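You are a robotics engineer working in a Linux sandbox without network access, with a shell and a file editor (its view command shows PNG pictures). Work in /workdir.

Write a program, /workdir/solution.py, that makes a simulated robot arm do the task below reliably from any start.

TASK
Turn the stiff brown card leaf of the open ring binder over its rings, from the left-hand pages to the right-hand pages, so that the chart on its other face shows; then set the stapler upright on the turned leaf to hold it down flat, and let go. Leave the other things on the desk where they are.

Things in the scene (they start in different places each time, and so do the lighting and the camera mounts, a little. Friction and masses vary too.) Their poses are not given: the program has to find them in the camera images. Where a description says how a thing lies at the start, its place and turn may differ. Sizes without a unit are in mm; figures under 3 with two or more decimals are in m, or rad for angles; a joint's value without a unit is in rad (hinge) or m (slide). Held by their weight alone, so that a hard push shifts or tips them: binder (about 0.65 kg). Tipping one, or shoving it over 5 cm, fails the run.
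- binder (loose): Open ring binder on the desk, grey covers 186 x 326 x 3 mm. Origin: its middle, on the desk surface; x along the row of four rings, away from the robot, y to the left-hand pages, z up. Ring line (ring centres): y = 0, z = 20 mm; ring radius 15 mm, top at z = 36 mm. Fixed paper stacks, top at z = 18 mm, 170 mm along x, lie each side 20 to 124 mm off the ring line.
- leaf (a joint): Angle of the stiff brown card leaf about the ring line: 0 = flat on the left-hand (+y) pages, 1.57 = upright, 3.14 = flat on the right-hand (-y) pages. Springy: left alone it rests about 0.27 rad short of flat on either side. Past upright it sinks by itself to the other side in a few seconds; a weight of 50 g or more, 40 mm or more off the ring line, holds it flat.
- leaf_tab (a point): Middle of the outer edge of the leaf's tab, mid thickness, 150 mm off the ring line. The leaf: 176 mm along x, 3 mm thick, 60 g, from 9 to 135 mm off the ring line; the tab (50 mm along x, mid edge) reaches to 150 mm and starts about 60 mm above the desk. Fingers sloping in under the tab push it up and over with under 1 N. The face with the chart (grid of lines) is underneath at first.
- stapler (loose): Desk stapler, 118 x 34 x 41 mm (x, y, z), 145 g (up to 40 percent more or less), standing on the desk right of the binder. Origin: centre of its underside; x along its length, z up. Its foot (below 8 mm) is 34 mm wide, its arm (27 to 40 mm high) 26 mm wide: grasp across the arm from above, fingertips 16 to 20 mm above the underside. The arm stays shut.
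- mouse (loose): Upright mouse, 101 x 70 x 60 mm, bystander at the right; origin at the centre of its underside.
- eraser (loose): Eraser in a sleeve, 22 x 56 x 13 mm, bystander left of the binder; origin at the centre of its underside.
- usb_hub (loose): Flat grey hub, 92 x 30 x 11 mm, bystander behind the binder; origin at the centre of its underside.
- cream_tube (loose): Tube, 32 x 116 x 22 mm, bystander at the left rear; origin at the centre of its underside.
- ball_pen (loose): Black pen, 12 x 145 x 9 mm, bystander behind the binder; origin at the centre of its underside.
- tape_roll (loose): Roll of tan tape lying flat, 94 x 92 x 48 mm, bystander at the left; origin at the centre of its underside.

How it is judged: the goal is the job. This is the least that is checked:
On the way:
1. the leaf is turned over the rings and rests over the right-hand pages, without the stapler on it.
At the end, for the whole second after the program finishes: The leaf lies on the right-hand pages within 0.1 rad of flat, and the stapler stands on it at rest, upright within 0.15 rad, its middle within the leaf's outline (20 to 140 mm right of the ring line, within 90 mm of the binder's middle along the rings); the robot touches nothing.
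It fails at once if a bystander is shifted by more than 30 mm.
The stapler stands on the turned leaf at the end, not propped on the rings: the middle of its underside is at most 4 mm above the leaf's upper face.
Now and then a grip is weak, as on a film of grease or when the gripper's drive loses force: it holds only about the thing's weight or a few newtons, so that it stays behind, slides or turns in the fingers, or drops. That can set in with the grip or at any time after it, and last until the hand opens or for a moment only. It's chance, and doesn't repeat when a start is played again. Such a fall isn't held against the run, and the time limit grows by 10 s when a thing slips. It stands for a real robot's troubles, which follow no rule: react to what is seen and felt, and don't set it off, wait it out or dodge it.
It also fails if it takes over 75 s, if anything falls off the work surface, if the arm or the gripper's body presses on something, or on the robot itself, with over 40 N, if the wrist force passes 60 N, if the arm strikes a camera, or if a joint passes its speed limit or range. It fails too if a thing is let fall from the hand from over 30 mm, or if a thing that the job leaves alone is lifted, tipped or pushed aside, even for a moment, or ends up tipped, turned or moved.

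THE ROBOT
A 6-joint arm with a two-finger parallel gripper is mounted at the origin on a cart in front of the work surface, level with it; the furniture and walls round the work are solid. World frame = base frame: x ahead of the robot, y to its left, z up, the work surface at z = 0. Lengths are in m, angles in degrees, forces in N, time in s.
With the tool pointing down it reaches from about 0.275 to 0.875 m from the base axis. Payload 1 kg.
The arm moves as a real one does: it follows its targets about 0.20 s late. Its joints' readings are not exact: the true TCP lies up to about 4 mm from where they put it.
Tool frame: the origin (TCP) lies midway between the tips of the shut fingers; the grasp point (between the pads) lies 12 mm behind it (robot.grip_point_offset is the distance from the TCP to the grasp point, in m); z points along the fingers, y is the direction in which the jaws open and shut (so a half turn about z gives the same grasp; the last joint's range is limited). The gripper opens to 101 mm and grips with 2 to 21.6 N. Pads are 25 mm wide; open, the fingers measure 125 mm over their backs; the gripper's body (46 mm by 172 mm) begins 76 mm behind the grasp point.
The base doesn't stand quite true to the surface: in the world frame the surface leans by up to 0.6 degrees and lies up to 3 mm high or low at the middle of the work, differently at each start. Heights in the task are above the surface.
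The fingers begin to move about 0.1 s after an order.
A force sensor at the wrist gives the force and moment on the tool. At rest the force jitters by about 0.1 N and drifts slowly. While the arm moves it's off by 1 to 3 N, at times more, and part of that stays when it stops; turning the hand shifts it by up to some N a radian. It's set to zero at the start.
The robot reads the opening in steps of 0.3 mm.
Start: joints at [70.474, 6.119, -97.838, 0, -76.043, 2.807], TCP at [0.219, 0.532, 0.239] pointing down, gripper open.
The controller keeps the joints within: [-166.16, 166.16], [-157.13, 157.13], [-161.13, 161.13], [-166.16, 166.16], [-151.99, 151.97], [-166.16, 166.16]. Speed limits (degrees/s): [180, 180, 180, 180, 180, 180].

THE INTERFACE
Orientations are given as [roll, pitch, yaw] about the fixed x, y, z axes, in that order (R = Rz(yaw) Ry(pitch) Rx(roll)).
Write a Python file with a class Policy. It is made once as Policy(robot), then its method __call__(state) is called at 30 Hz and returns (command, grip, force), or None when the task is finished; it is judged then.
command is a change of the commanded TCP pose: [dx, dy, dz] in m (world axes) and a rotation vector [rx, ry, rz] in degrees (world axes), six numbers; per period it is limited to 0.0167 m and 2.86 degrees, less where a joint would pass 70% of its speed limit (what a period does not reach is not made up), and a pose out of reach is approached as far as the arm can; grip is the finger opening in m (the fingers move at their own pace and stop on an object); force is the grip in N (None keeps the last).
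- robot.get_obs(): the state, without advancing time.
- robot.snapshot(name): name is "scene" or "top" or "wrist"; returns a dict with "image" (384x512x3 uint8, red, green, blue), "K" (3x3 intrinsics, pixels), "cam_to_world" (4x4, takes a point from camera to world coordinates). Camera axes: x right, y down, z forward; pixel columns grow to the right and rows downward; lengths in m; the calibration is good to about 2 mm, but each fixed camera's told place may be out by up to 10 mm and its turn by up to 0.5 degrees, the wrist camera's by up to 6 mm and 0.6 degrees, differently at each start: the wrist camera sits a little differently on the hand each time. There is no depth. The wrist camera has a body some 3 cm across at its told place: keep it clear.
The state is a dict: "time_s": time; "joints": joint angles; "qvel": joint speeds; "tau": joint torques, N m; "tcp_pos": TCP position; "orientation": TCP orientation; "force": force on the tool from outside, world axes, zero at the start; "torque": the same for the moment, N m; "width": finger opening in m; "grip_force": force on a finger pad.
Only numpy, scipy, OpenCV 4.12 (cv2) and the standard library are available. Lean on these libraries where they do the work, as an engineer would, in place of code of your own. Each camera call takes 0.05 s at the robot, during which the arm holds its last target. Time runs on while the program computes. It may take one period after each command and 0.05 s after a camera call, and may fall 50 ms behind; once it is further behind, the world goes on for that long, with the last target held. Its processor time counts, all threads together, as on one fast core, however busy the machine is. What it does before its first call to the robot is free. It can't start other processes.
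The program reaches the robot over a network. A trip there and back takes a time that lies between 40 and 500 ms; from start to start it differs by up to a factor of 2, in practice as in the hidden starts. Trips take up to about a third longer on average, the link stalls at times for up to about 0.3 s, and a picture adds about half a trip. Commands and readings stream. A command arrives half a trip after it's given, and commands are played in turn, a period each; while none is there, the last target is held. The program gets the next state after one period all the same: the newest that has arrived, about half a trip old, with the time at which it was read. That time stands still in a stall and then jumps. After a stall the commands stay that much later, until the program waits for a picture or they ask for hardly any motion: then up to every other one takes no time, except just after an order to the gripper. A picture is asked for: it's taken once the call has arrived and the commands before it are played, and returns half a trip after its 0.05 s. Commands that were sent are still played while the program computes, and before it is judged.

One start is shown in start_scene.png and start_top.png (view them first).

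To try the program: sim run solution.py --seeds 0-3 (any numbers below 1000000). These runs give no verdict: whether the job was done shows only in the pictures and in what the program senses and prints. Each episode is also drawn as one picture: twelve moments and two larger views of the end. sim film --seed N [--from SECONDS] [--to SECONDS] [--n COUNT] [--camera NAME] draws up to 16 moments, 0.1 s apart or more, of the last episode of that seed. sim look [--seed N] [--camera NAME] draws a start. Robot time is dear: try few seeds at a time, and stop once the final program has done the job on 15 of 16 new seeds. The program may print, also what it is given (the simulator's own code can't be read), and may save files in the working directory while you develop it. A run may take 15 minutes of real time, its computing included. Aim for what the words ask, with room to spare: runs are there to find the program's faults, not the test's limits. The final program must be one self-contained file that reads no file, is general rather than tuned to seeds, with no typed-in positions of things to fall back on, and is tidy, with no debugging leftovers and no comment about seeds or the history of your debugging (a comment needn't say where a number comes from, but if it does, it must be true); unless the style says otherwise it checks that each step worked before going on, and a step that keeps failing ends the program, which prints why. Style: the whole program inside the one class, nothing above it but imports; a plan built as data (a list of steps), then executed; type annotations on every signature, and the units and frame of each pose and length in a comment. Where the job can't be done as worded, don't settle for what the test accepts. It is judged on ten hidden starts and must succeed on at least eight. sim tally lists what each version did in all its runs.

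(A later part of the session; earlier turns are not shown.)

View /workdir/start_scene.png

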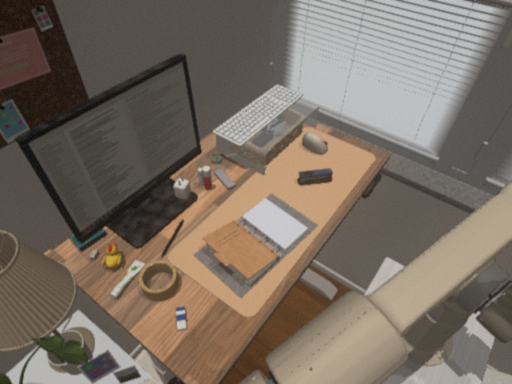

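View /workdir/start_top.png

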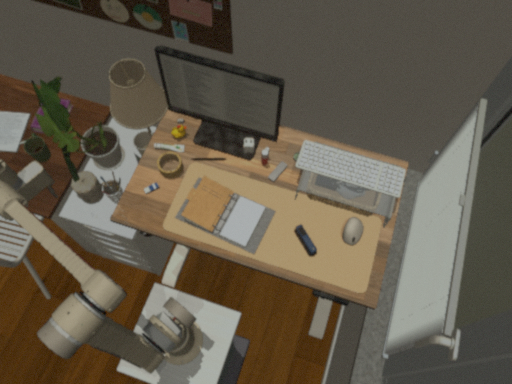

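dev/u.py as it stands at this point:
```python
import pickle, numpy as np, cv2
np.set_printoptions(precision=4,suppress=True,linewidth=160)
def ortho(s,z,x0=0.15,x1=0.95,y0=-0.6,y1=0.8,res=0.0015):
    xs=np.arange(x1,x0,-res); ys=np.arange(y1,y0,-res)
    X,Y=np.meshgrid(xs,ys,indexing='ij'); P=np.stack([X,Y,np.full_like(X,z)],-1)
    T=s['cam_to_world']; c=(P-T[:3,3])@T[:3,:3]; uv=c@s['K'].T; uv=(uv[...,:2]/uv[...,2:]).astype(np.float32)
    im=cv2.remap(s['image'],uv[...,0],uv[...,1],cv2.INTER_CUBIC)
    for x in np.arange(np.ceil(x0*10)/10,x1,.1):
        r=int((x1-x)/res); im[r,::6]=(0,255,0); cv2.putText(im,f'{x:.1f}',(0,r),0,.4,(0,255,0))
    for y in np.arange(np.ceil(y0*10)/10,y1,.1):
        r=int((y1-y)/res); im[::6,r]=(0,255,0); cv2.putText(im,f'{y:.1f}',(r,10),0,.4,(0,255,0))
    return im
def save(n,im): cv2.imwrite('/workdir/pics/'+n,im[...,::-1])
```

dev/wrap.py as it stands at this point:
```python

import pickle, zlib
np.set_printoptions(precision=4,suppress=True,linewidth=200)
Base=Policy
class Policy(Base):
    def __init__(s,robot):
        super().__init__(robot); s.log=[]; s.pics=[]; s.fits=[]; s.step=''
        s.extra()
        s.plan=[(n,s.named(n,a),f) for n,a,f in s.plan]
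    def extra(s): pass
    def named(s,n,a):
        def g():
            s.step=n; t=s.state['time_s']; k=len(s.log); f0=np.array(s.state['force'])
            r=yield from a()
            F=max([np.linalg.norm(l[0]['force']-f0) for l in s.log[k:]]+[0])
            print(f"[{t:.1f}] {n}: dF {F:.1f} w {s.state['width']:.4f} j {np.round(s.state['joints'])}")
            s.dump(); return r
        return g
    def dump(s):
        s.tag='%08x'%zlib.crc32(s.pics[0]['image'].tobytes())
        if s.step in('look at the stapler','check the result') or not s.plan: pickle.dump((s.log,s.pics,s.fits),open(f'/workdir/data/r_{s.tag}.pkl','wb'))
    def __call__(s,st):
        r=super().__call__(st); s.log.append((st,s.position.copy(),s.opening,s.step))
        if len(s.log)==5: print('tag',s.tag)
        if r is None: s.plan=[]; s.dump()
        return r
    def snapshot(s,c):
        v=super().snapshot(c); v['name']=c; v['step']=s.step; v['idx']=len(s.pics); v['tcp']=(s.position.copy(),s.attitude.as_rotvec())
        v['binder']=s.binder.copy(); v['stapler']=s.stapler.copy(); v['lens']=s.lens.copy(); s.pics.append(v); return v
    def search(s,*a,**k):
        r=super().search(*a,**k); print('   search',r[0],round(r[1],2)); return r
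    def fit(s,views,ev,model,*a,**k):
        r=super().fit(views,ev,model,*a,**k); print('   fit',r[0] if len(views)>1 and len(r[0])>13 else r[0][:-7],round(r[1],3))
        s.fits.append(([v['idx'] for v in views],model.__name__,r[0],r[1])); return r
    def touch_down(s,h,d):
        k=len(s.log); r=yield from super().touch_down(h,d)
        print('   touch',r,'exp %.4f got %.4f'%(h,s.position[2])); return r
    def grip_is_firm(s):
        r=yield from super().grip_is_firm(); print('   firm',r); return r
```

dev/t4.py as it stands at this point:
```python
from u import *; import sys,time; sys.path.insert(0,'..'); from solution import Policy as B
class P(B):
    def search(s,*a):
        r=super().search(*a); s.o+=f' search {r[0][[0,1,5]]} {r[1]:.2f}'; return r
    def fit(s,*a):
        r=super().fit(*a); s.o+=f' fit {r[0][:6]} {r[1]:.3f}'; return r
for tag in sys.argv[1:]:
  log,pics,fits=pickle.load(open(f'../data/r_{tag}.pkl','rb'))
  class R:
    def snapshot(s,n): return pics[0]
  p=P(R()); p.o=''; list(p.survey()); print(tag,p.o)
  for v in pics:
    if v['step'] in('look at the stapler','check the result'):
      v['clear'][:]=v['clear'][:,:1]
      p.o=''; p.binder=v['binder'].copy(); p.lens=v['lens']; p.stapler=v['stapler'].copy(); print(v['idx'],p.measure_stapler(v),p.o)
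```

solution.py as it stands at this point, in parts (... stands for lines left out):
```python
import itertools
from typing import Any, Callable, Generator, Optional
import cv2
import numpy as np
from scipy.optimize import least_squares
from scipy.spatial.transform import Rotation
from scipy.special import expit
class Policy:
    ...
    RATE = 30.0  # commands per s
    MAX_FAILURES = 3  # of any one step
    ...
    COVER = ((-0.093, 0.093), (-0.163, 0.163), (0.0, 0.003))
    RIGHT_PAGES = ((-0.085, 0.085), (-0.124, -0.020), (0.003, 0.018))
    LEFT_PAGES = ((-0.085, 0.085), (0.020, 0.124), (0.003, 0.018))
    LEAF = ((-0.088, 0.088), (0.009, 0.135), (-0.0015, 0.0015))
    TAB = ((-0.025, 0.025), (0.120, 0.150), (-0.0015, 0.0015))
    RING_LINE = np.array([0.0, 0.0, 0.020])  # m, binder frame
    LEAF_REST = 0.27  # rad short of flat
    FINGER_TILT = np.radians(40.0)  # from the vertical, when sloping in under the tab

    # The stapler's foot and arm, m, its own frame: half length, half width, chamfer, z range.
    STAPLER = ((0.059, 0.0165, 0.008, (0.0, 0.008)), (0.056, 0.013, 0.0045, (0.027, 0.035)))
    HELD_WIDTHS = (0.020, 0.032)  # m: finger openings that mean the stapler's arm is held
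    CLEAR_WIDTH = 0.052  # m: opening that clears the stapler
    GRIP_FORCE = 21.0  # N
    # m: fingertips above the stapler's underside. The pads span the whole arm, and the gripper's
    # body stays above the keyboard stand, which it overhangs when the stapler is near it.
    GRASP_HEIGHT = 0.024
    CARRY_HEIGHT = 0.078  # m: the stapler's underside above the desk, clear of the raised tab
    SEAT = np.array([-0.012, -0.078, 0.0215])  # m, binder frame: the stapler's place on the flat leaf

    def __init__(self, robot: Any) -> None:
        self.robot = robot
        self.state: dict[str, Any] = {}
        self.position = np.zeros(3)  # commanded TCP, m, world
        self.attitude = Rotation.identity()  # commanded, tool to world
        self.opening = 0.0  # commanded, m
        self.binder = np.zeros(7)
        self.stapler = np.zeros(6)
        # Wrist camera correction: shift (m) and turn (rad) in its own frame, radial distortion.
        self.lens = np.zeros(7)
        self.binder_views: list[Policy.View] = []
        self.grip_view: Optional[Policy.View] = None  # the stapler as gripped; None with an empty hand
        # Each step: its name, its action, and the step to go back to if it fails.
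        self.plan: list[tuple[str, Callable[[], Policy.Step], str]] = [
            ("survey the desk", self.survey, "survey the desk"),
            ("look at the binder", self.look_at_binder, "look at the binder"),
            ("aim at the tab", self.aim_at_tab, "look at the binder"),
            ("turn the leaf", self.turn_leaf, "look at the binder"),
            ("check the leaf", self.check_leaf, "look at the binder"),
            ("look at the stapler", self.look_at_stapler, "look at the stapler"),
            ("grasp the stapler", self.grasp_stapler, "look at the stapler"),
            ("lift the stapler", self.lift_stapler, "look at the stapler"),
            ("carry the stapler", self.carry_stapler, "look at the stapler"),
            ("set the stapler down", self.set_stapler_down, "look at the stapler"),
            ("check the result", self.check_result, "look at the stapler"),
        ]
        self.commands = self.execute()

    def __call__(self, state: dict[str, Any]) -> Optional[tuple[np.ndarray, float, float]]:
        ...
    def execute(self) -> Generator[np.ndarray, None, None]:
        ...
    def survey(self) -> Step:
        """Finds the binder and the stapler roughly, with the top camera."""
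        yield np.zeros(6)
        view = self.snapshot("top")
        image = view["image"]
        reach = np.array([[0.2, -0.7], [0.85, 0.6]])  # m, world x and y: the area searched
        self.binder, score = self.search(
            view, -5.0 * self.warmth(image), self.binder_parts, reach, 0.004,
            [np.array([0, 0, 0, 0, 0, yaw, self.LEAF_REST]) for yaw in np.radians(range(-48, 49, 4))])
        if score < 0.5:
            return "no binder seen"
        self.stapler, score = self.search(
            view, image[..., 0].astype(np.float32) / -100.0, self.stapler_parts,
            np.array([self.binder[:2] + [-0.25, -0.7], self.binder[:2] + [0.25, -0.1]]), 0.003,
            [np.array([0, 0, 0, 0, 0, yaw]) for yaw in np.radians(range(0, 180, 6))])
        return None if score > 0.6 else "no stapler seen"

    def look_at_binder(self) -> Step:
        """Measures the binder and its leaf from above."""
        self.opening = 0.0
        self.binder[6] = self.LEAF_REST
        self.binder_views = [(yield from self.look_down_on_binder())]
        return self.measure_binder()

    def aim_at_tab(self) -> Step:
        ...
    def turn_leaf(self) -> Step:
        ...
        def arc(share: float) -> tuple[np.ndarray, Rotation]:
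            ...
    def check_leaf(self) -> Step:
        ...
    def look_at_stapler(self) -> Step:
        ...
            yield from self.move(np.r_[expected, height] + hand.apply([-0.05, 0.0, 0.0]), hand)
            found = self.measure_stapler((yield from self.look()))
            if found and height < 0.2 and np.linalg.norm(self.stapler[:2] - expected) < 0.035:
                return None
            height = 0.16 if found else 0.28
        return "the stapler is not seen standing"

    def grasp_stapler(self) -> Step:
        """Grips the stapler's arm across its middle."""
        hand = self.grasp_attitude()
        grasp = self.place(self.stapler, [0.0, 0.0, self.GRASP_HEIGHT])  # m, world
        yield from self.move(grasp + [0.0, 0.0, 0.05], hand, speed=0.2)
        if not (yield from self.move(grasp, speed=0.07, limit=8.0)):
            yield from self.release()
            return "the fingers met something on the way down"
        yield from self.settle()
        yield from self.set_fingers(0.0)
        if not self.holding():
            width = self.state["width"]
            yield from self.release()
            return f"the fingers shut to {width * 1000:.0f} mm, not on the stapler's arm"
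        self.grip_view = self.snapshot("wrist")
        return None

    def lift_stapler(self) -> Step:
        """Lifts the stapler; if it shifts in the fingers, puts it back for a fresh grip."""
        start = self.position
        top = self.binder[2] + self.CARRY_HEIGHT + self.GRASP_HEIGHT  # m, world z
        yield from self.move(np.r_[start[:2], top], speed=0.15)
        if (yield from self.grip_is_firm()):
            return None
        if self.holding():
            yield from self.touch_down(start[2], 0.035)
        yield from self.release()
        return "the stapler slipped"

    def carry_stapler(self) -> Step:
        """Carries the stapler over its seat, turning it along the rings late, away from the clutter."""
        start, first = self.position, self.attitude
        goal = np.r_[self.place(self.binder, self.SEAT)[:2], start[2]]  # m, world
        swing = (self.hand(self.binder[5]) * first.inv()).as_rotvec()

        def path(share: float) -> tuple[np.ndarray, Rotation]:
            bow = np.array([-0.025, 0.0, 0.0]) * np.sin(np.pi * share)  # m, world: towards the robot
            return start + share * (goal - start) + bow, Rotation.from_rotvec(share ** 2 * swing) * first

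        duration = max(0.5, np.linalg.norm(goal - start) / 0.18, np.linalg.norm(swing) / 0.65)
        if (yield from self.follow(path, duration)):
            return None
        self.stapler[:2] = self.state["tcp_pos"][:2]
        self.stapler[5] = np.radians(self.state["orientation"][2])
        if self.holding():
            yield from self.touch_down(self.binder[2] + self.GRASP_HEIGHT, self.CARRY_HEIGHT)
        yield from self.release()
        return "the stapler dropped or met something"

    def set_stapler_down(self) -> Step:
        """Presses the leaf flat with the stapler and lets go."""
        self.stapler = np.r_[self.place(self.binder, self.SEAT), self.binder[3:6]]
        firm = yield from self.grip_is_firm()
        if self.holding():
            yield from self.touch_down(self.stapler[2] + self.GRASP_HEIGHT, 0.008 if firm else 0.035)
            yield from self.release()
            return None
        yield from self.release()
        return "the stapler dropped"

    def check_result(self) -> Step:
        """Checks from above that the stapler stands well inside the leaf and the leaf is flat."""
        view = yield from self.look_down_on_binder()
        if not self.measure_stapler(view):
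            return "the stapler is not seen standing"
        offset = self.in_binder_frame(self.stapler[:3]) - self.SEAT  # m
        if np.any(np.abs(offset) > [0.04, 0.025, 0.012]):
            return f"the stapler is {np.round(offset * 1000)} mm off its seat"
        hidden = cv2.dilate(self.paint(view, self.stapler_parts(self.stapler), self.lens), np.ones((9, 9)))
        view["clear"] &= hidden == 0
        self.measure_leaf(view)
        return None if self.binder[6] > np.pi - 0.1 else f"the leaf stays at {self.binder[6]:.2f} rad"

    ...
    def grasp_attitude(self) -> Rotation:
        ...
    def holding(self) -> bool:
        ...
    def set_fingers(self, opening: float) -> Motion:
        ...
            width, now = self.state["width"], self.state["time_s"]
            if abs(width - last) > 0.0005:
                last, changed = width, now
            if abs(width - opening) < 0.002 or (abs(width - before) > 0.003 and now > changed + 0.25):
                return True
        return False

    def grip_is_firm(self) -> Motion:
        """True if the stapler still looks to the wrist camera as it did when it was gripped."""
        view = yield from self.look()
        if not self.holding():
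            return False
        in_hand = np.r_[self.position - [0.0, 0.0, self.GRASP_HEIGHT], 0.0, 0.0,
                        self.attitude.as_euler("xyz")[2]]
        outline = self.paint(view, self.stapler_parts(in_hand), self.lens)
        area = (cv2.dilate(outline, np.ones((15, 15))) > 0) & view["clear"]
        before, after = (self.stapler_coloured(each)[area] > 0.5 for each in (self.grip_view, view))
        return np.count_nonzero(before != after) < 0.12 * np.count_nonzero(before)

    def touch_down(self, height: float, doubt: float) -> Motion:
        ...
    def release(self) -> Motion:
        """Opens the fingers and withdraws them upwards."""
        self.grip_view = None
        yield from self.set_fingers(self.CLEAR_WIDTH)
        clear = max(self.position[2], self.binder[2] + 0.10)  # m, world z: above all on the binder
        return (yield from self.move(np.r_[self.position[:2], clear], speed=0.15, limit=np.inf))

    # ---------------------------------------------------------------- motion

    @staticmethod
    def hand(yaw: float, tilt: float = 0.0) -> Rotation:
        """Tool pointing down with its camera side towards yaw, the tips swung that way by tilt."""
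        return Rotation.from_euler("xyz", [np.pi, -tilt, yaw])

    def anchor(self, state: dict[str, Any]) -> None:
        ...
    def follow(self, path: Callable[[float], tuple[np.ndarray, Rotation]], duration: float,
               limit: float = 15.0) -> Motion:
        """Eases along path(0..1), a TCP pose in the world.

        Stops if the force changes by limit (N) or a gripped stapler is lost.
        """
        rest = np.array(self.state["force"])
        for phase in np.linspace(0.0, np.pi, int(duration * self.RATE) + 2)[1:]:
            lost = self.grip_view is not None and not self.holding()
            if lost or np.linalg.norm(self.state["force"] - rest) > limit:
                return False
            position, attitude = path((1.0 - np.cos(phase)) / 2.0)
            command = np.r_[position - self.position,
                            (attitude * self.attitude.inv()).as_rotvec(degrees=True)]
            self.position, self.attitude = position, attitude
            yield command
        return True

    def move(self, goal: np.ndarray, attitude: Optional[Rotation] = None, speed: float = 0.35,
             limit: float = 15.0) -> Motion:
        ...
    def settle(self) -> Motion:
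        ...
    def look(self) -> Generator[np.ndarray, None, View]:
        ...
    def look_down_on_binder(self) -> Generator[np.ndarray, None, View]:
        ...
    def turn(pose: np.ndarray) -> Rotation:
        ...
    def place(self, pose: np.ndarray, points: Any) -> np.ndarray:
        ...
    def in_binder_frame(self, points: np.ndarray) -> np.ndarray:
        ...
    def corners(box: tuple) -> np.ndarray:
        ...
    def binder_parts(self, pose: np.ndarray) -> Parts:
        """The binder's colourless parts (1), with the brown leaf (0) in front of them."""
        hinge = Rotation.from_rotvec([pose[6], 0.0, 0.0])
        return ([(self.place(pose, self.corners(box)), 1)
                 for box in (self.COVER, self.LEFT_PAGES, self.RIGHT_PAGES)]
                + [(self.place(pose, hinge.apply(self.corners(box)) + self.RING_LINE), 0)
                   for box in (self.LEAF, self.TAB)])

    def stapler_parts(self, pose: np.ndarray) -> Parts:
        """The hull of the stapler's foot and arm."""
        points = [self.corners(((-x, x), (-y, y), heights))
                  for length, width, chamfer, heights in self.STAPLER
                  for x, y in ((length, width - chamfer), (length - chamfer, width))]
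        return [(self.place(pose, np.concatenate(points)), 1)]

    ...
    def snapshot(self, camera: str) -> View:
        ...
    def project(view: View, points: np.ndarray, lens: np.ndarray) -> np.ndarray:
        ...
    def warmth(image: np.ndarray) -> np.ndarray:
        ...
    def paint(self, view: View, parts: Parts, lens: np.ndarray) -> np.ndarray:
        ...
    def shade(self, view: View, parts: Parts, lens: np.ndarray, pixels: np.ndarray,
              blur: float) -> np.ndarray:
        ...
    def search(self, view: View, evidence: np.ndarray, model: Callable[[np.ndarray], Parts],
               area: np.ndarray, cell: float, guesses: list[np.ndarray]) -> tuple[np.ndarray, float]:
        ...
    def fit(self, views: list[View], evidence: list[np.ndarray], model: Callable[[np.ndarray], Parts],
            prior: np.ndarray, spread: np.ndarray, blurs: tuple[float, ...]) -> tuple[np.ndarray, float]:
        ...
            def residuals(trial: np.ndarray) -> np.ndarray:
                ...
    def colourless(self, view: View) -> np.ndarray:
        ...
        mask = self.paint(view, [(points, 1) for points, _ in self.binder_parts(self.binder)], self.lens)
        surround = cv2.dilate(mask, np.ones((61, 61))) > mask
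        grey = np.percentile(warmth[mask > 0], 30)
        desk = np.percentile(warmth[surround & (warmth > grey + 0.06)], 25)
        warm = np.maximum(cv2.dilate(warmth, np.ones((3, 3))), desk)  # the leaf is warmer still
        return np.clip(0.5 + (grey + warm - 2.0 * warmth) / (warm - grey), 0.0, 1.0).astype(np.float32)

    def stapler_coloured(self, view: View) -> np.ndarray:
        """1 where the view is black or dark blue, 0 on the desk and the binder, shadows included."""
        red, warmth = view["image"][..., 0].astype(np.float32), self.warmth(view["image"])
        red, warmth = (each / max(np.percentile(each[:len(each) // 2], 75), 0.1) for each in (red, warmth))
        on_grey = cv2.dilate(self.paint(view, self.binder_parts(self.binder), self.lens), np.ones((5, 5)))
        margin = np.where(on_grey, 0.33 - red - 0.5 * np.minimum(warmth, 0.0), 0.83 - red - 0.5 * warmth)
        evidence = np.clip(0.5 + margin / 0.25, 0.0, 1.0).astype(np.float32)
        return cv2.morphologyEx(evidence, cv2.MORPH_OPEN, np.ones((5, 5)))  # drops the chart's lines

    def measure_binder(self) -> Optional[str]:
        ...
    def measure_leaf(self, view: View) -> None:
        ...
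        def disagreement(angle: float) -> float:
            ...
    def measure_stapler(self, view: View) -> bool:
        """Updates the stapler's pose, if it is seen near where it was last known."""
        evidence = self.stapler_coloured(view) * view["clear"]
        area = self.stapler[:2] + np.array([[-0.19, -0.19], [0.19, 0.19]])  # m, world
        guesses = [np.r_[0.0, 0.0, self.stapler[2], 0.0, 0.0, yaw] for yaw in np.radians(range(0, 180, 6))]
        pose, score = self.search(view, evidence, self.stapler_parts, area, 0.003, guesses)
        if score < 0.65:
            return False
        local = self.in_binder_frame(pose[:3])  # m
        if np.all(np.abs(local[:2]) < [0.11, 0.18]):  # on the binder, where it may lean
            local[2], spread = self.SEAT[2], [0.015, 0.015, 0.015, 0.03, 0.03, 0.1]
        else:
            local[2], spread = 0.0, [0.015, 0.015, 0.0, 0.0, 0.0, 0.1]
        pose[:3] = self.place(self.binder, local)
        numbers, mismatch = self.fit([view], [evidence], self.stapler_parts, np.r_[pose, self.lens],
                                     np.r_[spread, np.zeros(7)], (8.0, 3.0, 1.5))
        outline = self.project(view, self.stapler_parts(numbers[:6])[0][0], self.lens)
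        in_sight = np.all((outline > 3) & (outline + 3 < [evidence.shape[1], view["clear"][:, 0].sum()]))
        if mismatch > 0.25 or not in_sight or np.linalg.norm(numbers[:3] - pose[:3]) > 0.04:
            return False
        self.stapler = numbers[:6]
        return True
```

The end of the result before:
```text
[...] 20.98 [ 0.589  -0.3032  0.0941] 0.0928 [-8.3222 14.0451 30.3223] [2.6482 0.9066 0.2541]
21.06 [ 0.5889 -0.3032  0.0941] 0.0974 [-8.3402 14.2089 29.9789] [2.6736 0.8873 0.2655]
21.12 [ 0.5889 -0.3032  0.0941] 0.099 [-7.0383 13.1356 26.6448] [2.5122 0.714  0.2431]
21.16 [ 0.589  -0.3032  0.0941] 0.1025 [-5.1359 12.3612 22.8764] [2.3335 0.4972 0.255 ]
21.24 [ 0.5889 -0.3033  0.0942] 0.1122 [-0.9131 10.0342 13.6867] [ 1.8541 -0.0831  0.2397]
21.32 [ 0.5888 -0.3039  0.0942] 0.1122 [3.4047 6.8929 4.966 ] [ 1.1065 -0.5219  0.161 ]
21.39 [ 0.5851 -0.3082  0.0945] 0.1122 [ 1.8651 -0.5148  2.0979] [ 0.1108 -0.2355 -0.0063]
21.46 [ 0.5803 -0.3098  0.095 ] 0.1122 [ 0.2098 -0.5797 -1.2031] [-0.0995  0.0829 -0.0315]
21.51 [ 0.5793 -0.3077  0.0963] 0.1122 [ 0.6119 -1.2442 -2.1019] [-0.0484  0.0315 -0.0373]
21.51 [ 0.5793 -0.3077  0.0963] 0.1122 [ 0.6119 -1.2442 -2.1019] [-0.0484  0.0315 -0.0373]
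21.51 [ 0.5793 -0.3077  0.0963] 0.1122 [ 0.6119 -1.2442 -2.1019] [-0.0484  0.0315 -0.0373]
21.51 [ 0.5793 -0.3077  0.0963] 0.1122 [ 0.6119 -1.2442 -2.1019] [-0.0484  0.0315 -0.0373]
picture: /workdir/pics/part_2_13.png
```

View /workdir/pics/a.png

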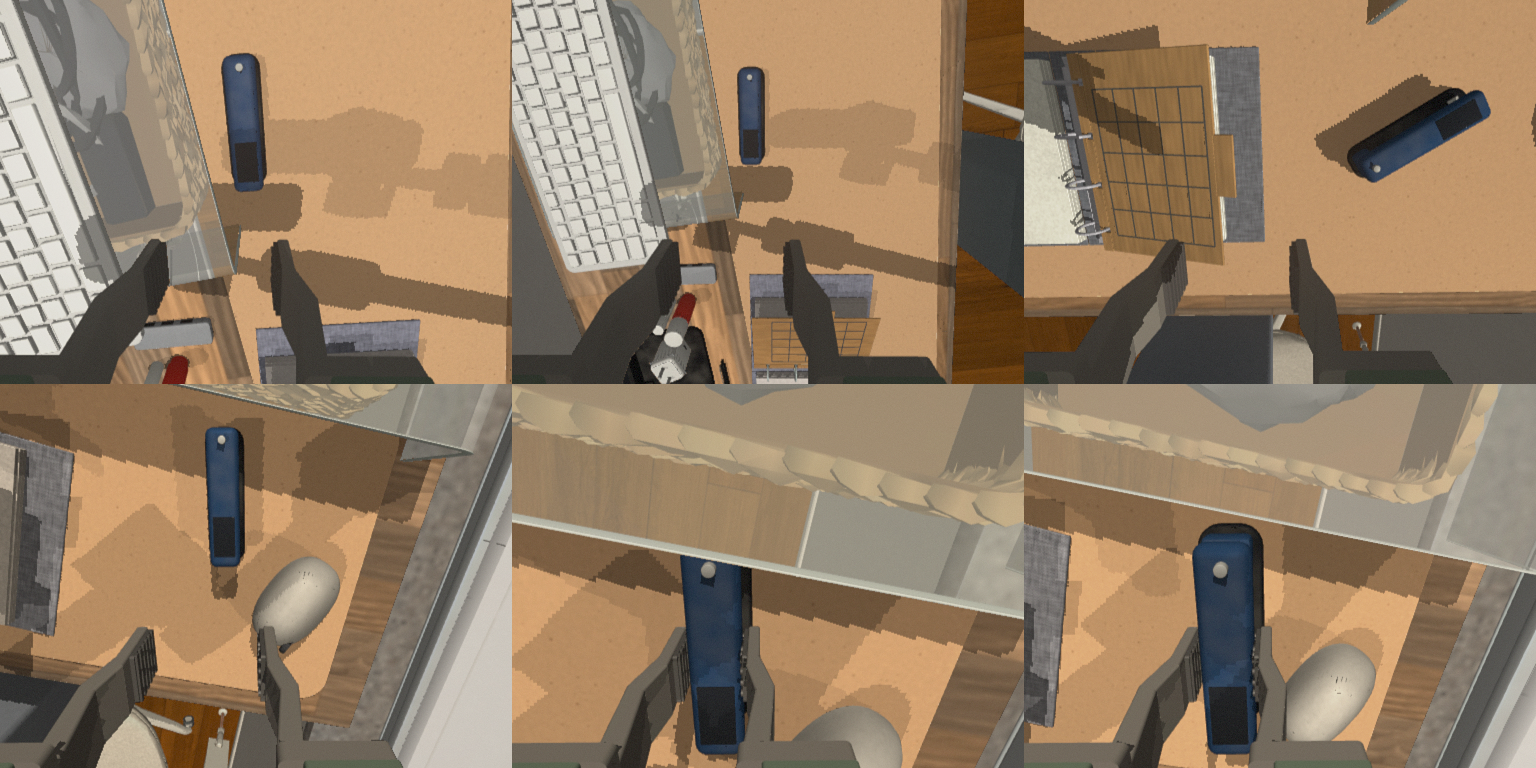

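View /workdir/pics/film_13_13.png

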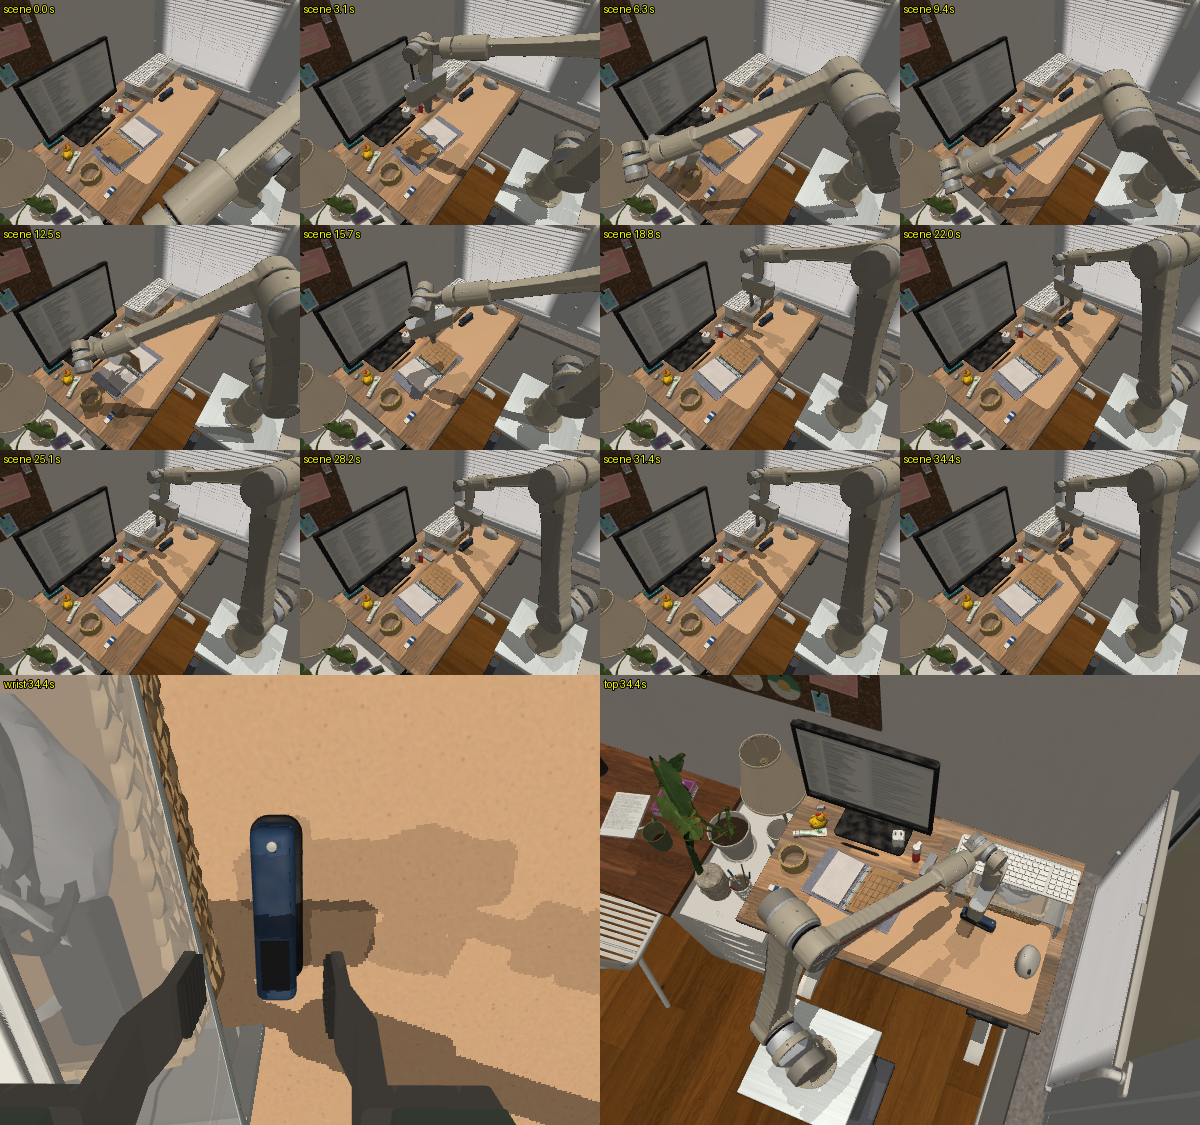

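```bash
cd /workdir/dev; cat > t6.py <<'E'
from u import *; import sys; sys.path.insert(0,'..'); from solution import Policy
from scipy.spatial.transform import Rotation as Rot
P=Policy(None)
def L(t): return pickle.load(open(f'../data/r_{t}.pkl','rb'))[1]
def warp(v,pts):
    uv=P.project(v,pts.reshape(-1,3),v['lens']).astype(np.float32).reshape(*pts.shape[:2],2)
    return cv2.remap(v['image'],uv,None,cv2.INTER_CUBIC)
v=L('85976c51')[5]; R=Rot.from_rotvec(v['tcp'][1]); ims=[]
for x in (.006,.0125):
  H,Y=np.mgrid[.11:-.01:-.00025,-.1:.1:.00025]
  im=warp(v,(R.apply(np.stack([H*0+x,Y,-H],-1).reshape(-1,3))+v['tcp'][0]).reshape(*H.shape,3))
  im=np.clip(im*1.6,0,255).astype(np.uint8)
  im[::40,::4]=(0,255,0); im[::4,::40]=(0,255,0); ims.append(im)
save('a.png',np.hstack(ims))
rows=[]
for z in (.0,.05,.094):
  ims=[]
  for t,k in (('74454828',4),('74454828',6),('4b97a5e3',4),('3c4963ab',5),('d898ec05',4),('c0755e46',4)):
    v=L(t)[k]; X,Y=np.mgrid[.68:.53:-.0005,-.2:-.45:-.001]
    im=warp(v,np.stack([X,Y,X*0+z],-1)); im[160,::3]=(0,255,0); im[140,::6]=(0,255,0); im[120,::6]=(0,255,0); ims.append(im)
  rows.append(np.hstack(ims))
save('b.png',np.vstack(rows))
E
python3 t6.py; python3 t4.py 85976c51
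```

View /workdir/pics/a.png

View /workdir/pics/b.png

```text
85976c51  search [0.488 0.04  0.   ] 0.82 search [ 0.52  -0.108  0.   ] 0.79
4 False  search [ 0.507  -0.229   2.0944] 0.64
5 True  search [ 0.507  -0.229   2.0944] 0.68 fit [ 0.5156 -0.2496 -0.0008  0.      0.      2.132 ] 0.026
6 True  search [ 0.5146 -0.2476  2.0944] 0.92 fit [ 0.516  -0.25   -0.0008  0.      0.      2.1334] 0.055
10 True  search [ 0.4832 -0.0266  0.1047] 0.91 fit [ 0.484  -0.0272  0.0185  0.0199  0.0142  0.0228] 0.027
```

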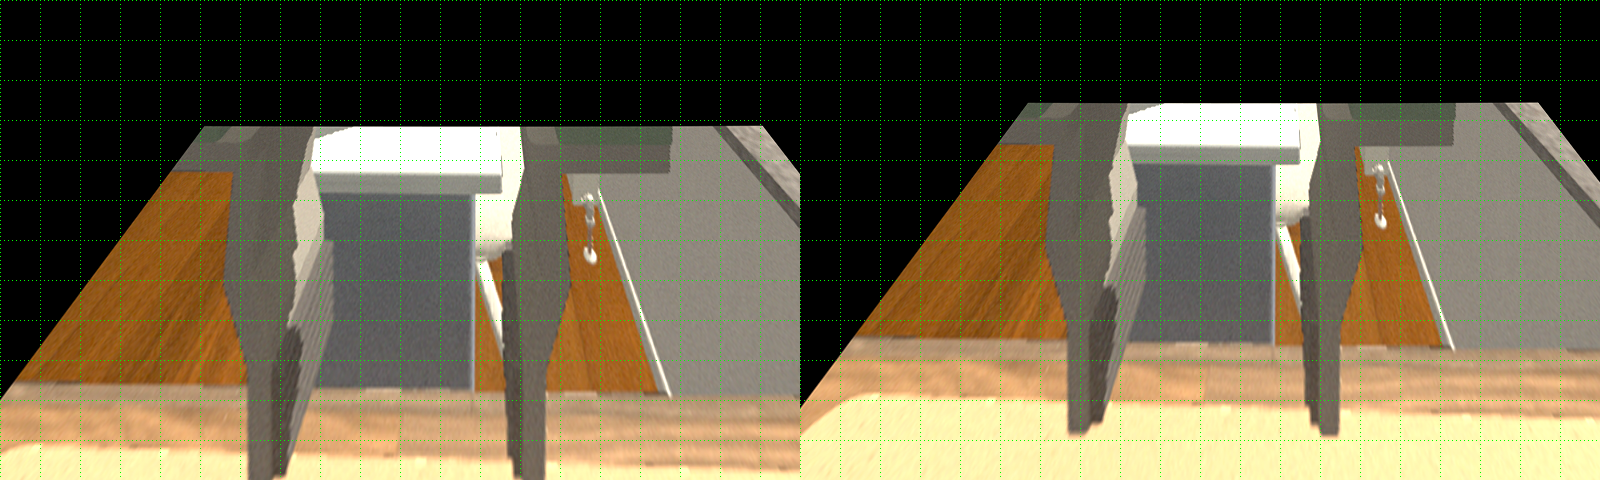

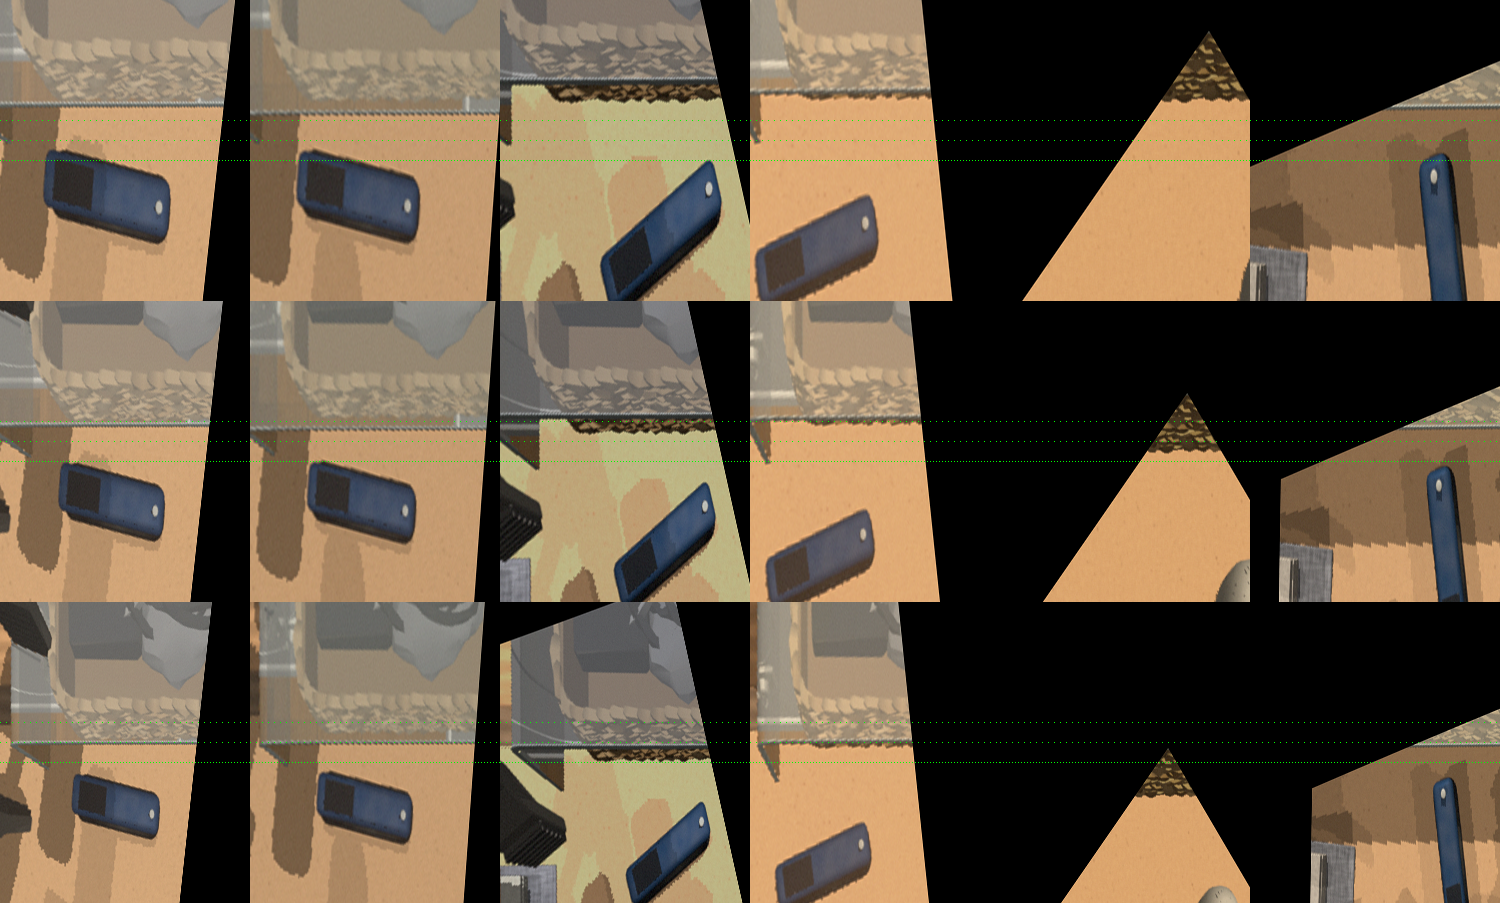

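```bash
cd /workdir; python3 - <<'E'
s=open('solution.py').read()
def rep(a,b):
    global s
    assert s.count(a)==1,a
    s=s.replace(a,b)
def between(a,b,new):
    global s
    i=s.index(a); j=s.index(b,i); s=s[:i]+new+s[j:]
between("    CLEAR_WIDTH = ","    def __init__",'''    CLEAR_WIDTH = 0.048  # m: opening that clears the stapler
    GRIP_FORCE = 21.0  # N
    # m: fingertips above the stapler's underside. The pads span the whole arm, and the fingers'
    # slides stay above the keyboard stand, which they overhang when the stapler is near it.
    GRASP_HEIGHT = 0.024
    CARRY_HEIGHT = 0.078  # m: the stapler's underside above the desk, clear of the raised tab
    SEAT = np.array([-0.012, -0.078, 0.0215])  # m, binder frame: the stapler's place on the flat leaf

    # Keep-out for the fingers: the fixed keyboard stand at the back of the desk.
    BACK_LIMIT = 0.61  # m, world x
    SAFE_HEIGHT = 0.125  # m, world z: the TCP is clear of the stand and of all on the binder

''')
rep('''        self.grip_view: Optional[Policy.View] = None  # the stapler as gripped; None with an empty hand
''','''        self.loaded = False  # whether the stapler should be in the hand
''')
rep('''            ("grasp the stapler",''','''            ("make room to grasp", self.make_room, "look at the stapler"),
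            ("grasp the stapler",''')
between('        image = view["image"]\n        reach','    def look_at_binder','''        reach = np.array([[0.2, -0.7], [0.85, 0.6]])  # m, world x and y: the area searched
        guesses = [np.r_[np.zeros(5), yaw, self.LEAF_REST] for yaw in np.radians(range(-48, 49, 4))]
        binder, score = self.search(view, -5.0 * self.warmth(view["image"]), self.binder_parts,
                                    reach, 0.004, guesses)
        if score < 0.5:
            return "no binder seen"
        self.binder = binder
        right = ((-0.25, 0.25), (-0.70, -0.175), (0.0,))  # m, binder frame: the desk right of it
        view["clear"] = self.paint(view, [(self.place(binder, self.corners(right)), 1)], self.lens) > 0
        red, warmth = self.relative_colour(view)
        darkness = np.clip(1.3 - red - 0.5 * warmth, 0.0, 1.0) * view["clear"]
        self.stapler, score = self.search(view, darkness, self.stapler_parts, reach, 0.003,
                                          self.upright_guesses())
        return None if score > 0.55 else "no stapler seen"

''')
between('    def grasp_stapler','    def carry_stapler','''    def make_room(self) -> Step:
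        """If the far finger has no room behind the stapler, draws it forward with a leaning hand."""
        hand = self.grasp_attitude()
        finger = ((-0.013, 0.013), (-self.CLEAR_WIDTH / 2 - 0.014, self.CLEAR_WIDTH / 2 + 0.014), (0.0,))
        overlap = self.stapler[0] + hand.apply(self.corners(finger))[:, 0].max() - self.BACK_LIMIT  # m
        if overlap < -0.006:
            return None
        lean = np.radians(16.0) * np.sign(hand.apply([0.0, 1.0, 0.0])[0])
        leaning = hand * Rotation.from_rotvec([-lean, 0.0, 0.0])
        middle = self.place(self.stapler, [0.0, 0.0, 0.033])  # m, world: of the stapler's arm
        problem = yield from self.grip_at(middle + leaning.apply([0.0, 0.0, 0.012]), leaning)
        if problem is not None:
            return problem
        pull = np.array([-overlap - 0.03, 0.0, 0.0])  # m, world
        yield from self.move(self.position + pull, speed=0.06, limit=10.0)
        yield from self.release()
        self.stapler[:3] += pull
        problem = yield from self.look_at_stapler()
        if problem is None and self.stapler[0] > middle[0] - overlap - 0.006:
            return "the stapler stayed behind"
        return problem

    def grasp_stapler(self) -> Step:
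        """Grips the stapler's arm across its middle."""
        grasp = self.place(self.stapler, [0.0, 0.0, self.GRASP_HEIGHT])  # m, world
        return (yield from self.grip_at(grasp, self.grasp_attitude()))

    def lift_stapler(self) -> Step:
        """Lifts the stapler; if it shifts in the fingers, puts it back for a fresh grip."""
        landing = self.position[2]  # m, world z
        top = np.array([min(self.position[0], self.BACK_LIMIT - 0.07), self.position[1],
                        self.binder[2] + self.CARRY_HEIGHT + self.GRASP_HEIGHT])  # m, world
        yield from self.move(top, speed=0.15)
        sag = yield from self.measure_sag()
        if self.holding() and sag < 0.014:
            return None
        yield from self.touch_down(landing, sag)
        self.stapler[:2] = self.position[:2]
        yield from self.release()
        return "the stapler slipped"

''')
between('''        if self.holding():
            yield from self.touch_down(self.binder[2]''','    def check_result','''        yield from self.touch_down(self.binder[2] + self.GRASP_HEIGHT, self.CARRY_HEIGHT)
        yield from self.release()
        return "the stapler dropped or met something"

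    def set_stapler_down(self) -> Step:
        """Presses the leaf flat with the stapler and lets go."""
        self.stapler = np.r_[self.place(self.binder, self.SEAT), self.binder[3:6]]
        sag = yield from self.measure_sag()
        yield from self.touch_down(self.stapler[2] + self.GRASP_HEIGHT, sag)
        yield from self.release()
        return None  # the next step judges how it landed, whether it was set down or slid out

''')
between('    def grip_is_firm','    # ---------------------------------------------------------------- motion','''    def grip_at(self, grasp: np.ndarray, hand: Rotation) -> Step:
        """Comes down along the fingers to the TCP pose (m, world) and shuts on the stapler's arm."""
        along = hand.apply([0.0, 0.0, 1.0])
        yield from self.move(grasp + along * (self.SAFE_HEIGHT - grasp[2]) / along[2], hand, speed=0.2)
        yield from self.settle()
        if not (yield from self.move(grasp, speed=0.08, limit=8.0)):
            yield from self.release()
            return "the fingers met something on the way down"
        yield from self.settle()
        yield from self.set_fingers(0.0)
        self.loaded = self.holding()
        if self.loaded:
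            return None
        width = self.state["width"]
        yield from self.release()
        return f"the fingers shut to {width * 1000:.0f} mm, not on the stapler's arm"

    def measure_sag(self) -> Generator[np.ndarray, None, float]:
        """How far (m) the stapler's lowest end hangs below where a firm grip would hold it."""
        view = yield from self.look()
        firm = np.r_[self.position - [0.0, 0.0, self.GRASP_HEIGHT], 0.0, 0.0, self.attitude.as_euler("xyz")[2]]
        spread = np.r_[0.005, 0.005, 0.01, 0.0, 0.15, 0.03, np.zeros(7)]
        numbers, mismatch = self.fit([view], [self.stapler_coloured(view)], self.stapler_parts,
                                     np.r_[firm, self.lens], spread, (8.0, 3.0))
        sag = firm[2] - numbers[2] + self.STAPLER[0][0] * abs(np.sin(numbers[4]))
        return max(sag, 0.0) if mismatch < 0.2 else 0.035

    def touch_down(self, height: float, sag: float) -> Motion:
        """Lowers a held stapler until it lands: with the TCP at height (m, world z), or up to sag higher."""
        near = height + 0.007  # m, world z
        if self.holding() and self.position[2] > near + sag:
            yield from self.move(np.r_[self.position[:2], near + sag], speed=0.08, limit=8.0)
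            yield from self.settle()
        rest = self.state["force"][2]
        while self.position[2] > height - 0.007 and self.holding():
            # An end that hangs low lands early and turns level in the fingers under a few newtons.
            if self.state["force"][2] > rest + (3.0 if self.position[2] < near else 8.0):
                # The commands ran ahead of the readings: go back to where the touch was felt.
                yield from self.move(np.r_[self.position[:2], self.state["tcp_pos"][2]], limit=np.inf)
                return True
            step = (0.006 if self.position[2] < near else 0.014) / self.RATE  # m
            self.position = self.position - [0.0, 0.0, step]
            yield np.array([0.0, 0.0, -step, 0.0, 0.0, 0.0])
        return False

    def release(self) -> Motion:
        """Opens the fingers and withdraws along them."""
        self.loaded = False
        yield from self.set_fingers(self.CLEAR_WIDTH)
        along = self.attitude.apply([0.0, 0.0, 1.0])
        rise = max(self.SAFE_HEIGHT - self.position[2], 0.0)  # m
        return (yield from self.move(self.position + along * rise / along[2], speed=0.15, limit=np.inf))

''')
rep("lost = self.grip_view is not None and not","lost = self.loaded and not")
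rep('''    def stapler_parts(''','''    def upright_guesses(self) -> list[np.ndarray]:
        """Poses of the stapler at the origin, at its last known height, turned every way."""
        return [np.r_[0.0, 0.0, self.stapler[2], 0.0, 0.0, yaw] for yaw in np.radians(range(0, 180, 6))]

    def stapler_parts(''')
rep('''        guesses = [np.r_[0.0, 0.0, self.stapler[2], 0.0, 0.0, yaw] for yaw in np.radians(range(0, 180, 6))]
        pose, score = self.search(view, evidence, self.stapler_parts, area, 0.003, guesses)
        if score < 0.65:''','''        pose, score = self.search(view, evidence, self.stapler_parts, area, 0.003, self.upright_guesses())
        if score < 0.6:''')
between('        red, warmth = view["image"][..., 0].astype','        on_grey','''        red, warmth = self.relative_colour(view)
''')
rep('''    def stapler_coloured(''','''    def relative_colour(self, view: View) -> tuple[np.ndarray, np.ndarray]:
        """The view's red and its warmth, each as a share of the lit desk's."""
        red, warmth = view["image"][..., 0].astype(np.float32), self.warmth(view["image"])
        return (red / float(np.percentile(red[view["clear"]], 75) + 1.0),
                warmth / max(float(np.percentile(warmth[view["clear"]], 75)), 0.1))

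    def stapler_coloured(''')
open('solution.py','w').write(s)
w=open('dev/wrap.py').read()
w=w.replace("""    def grip_is_firm(s):
        r=yield from super().grip_is_firm(); print('   firm',r); return r""","""    def measure_sag(s):
        r=yield from super().measure_sag(); print('   sag %.4f'%r); return r""")
open('dev/wrap.py','w').write(w)
E
cd dev; for s in $(seq 26 45); do (cd ..; sim look --seed $s --camera top >/dev/null); done; cat > t7.py <<'E'
from u import *; import sys,glob; sys.path.insert(0,'..'); from solution import Policy as B
from scipy.spatial.transform import Rotation as Rot
class P(B):
    def search(s,*a):
        r=super().search(*a); s.o+=f' {r[0][[0,1,5]]} {r[1]:.2f}'; return r
    def fit(s,*a):
        r=super().fit(*a); s.o+=f' fit {r[0][:6]-a[3][:6]} {r[1]:.3f}'; return r
    def look(s):
        return s.v; yield
p=P(None)
print(Rot.from_rotvec([0,0,0]).apply([0,0,1]))
for yaw in (1.43,-1.7):
  hand=p.hand(yaw); lean=np.radians(16.0)*np.sign(hand.apply([0,1.,0])[0]); print('along',(hand*Rot.from_rotvec([-lean,0,0])).apply([0,0,1]))
for f in glob.glob('../data/r_*.pkl'):
  pics=pickle.load(open(f,'rb'))[1]
  for v in pics:
    if v['step'] in('lift the stapler','set the stapler down'):
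      p.o='';p.v=v;p.binder=v['binder'];p.lens=v['lens'];p.position=v['tcp'][0];p.attitude=Rot.from_rotvec(v['tcp'][1])
      try: next(p.measure_sag())
      except StopIteration as e: print(f[-12:],v['step'][:4],round(e.value,4),p.o)
ref=pickle.load(open('../data/p0.pkl','rb'))['top']; ims=[]
for i in range(5,41):
  im=cv2.imread(f'../pics/look_{i}.png')[...,::-1].copy()
  class R:
    def snapshot(s,n): return dict(ref,image=im)
  p=P(R()); p.o=''; list(p.survey()); print(i+5,p.o)
  for pts in (p.binder_parts(p.binder)[0][0],p.stapler_parts(p.stapler)[0][0]): cv2.polylines(im,[cv2.convexHull(np.round(p.project(ref,pts,p.lens)).astype(np.int32))],True,(0,255,0),1)
  cv2.putText(im,str(i+5),(140,290),0,.5,(255,255,0)); ims.append(im[130:300,135:405])
save('a.png',np.vstack([np.hstack(ims[i:i+6]) for i in range(0,36,6)]))
E
python3 t7.py
```

View /workdir/pics/a.png

```text
[0. 0. 1.]
along [ 0.2729 -0.0387 -0.9613]
along [ 0.2733 -0.0355 -0.9613]
85976c51.pkl lift 0.0011  fit [-0.001  -0.0004  0.0046  0.      0.0968  0.0099] 0.023
85976c51.pkl set  0.0  fit [ 0.0005 -0.0009  0.0065  0.      0.0656  0.0093] 0.023
d898ec05.pkl lift 0.0003  fit [-0.0002  0.0015  0.0006  0.     -0.0158 -0.0039] 0.031
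d898ec05.pkl set  0.0  fit [ 0.001   0.0009  0.0027  0.      0.0124 -0.0021] 0.025
c0755e46.pkl lift 0.0003  fit [-0.0004 -0.0008 -0.0001  0.     -0.0037 -0.0015] 0.024
c0755e46.pkl lift 0.0001  fit [-0.0005 -0.0007  0.0001  0.      0.0026 -0.0021] 0.025
c0755e46.pkl lift 0.0004  fit [-0.0005 -0.0005 -0.0003  0.      0.0015 -0.0025] 0.026
4b97a5e3.pkl lift 0.0034  fit [-0.      0.     -0.0032  0.      0.004  -0.0079] 0.025
4b97a5e3.pkl set  0.0022  fit [ 0.0004 -0.0004  0.0002  0.      0.0407  0.0066] 0.023
10  [ 0.548  -0.012  -0.1396] 0.78 [ 0.53   -0.313   0.8378] 0.91
11  [ 0.484  -0.012  -0.2793] 0.79 [ 0.5    -0.325   0.6283] 0.93
12  [ 0.476   0.08   -0.2094] 0.80 [ 0.515  -0.346   1.6755] 0.87
13  [ 0.584   0.096  -0.1396] 0.78 [ 0.611  -0.31    1.3614] 0.88
14  [0.452  0.076  0.2094] 0.82 [ 0.545  -0.364   1.0472] 0.91
15  [ 0.5    -0.012  -0.2793] 0.72 [ 0.473 -0.289  1.885] 0.88
16  [ 0.52    0.008  -0.0698] 0.78 [ 0.422  -0.277   1.3614] 0.89
17  [ 0.468   0.076  -0.0698] 0.83 [ 0.488  -0.277   0.6283] 0.89
18  [ 0.532   0.04   -0.2793] 0.80 [ 0.449  -0.226   0.8378] 0.92
19  [ 0.512   0.088  -0.2094] 0.78 [ 0.497  -0.37    1.6755] 0.90
20  [0.504  0.068  0.0698] 0.82 [ 0.542  -0.226   2.1991] 0.87
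21  [ 0.48    0.132  -0.2094] 0.77 [ 0.536  -0.172   0.8378] 0.90
22  [ 0.508 -0.008  0.   ] 0.81 [ 0.47   -0.277   2.8274] 0.87
23  [ 0.5     0.012  -0.2094] 0.79 [ 0.443  -0.253   2.8274] 0.90
24  [ 0.48  -0.036  0.   ] 0.77 [ 0.575  -0.367   1.9897] 0.88
25  [ 0.496  -0.068  -0.0698] 0.83 [ 0.575  -0.37    0.2094] 0.86
26  [0.516  0.     0.0698] 0.82 [ 0.407  -0.337   1.9897] 0.89
27  [ 0.536   0.052  -0.1396] 0.80 [ 0.542 -0.43   2.618] 0.89
28  [ 0.524   0.036  -0.2094] 0.79 [ 0.524  -0.355   2.9322] 0.86
29  [ 0.484   0.012  -0.1396] 0.80 [ 0.485  -0.391   0.3142] 0.87
30  [0.492 0.04  0.   ] 0.82 [ 0.458  -0.238   2.4086] 0.92
31  [ 0.56 -0.02  0.  ] 0.83 [ 0.482  -0.385   0.1047] 0.84
32  [0.508 0.06  0.   ] 0.75 [ 0.431  -0.223   1.4661] 0.90
33  [ 0.492  -0.06   -0.2094] 0.76 [ 0.491  -0.34    0.9425] 0.90
34  [0.528  0.012  0.0698] 0.83 [ 0.515  -0.319   0.3142] 0.86
35  [0.504  0.036  0.2094] 0.82 [ 0.521 -0.376  2.618] 0.86
36  [ 0.5     0.012  -0.0698] 0.79 [ 0.461  -0.382   0.5236] 0.89
37  [ 0.472  -0.02    0.0698] 0.83 [ 0.539  -0.343   2.8274] 0.89
38  [ 0.476 -0.02   0.   ] 0.81 [ 0.533  -0.28    2.3038] 0.90
39  [ 0.532   0.016  -0.1396] 0.77 [ 0.467  -0.235   1.7802] 0.90
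40  [ 0.472  -0.004  -0.3491] 0.77 [ 0.431  -0.283   0.1047] 0.88
41  [0.532  0.052  0.1396] 0.80 [ 0.41  -0.364  1.885] 0.89
42  [0.52   0.06   0.0698] 0.81 [ 0.509  -0.163   0.2094] 0.82
43  [ 0.52   -0.012   0.2094] 0.80 [ 0.452  -0.313   0.4189] 0.88
44  [ 0.496  -0.036   0.2094] 0.85 [ 0.47   -0.28    3.0369] 0.86
45  [0.504  0.     0.1396] 0.79 [ 0.44   -0.373   2.8274] 0.89
```

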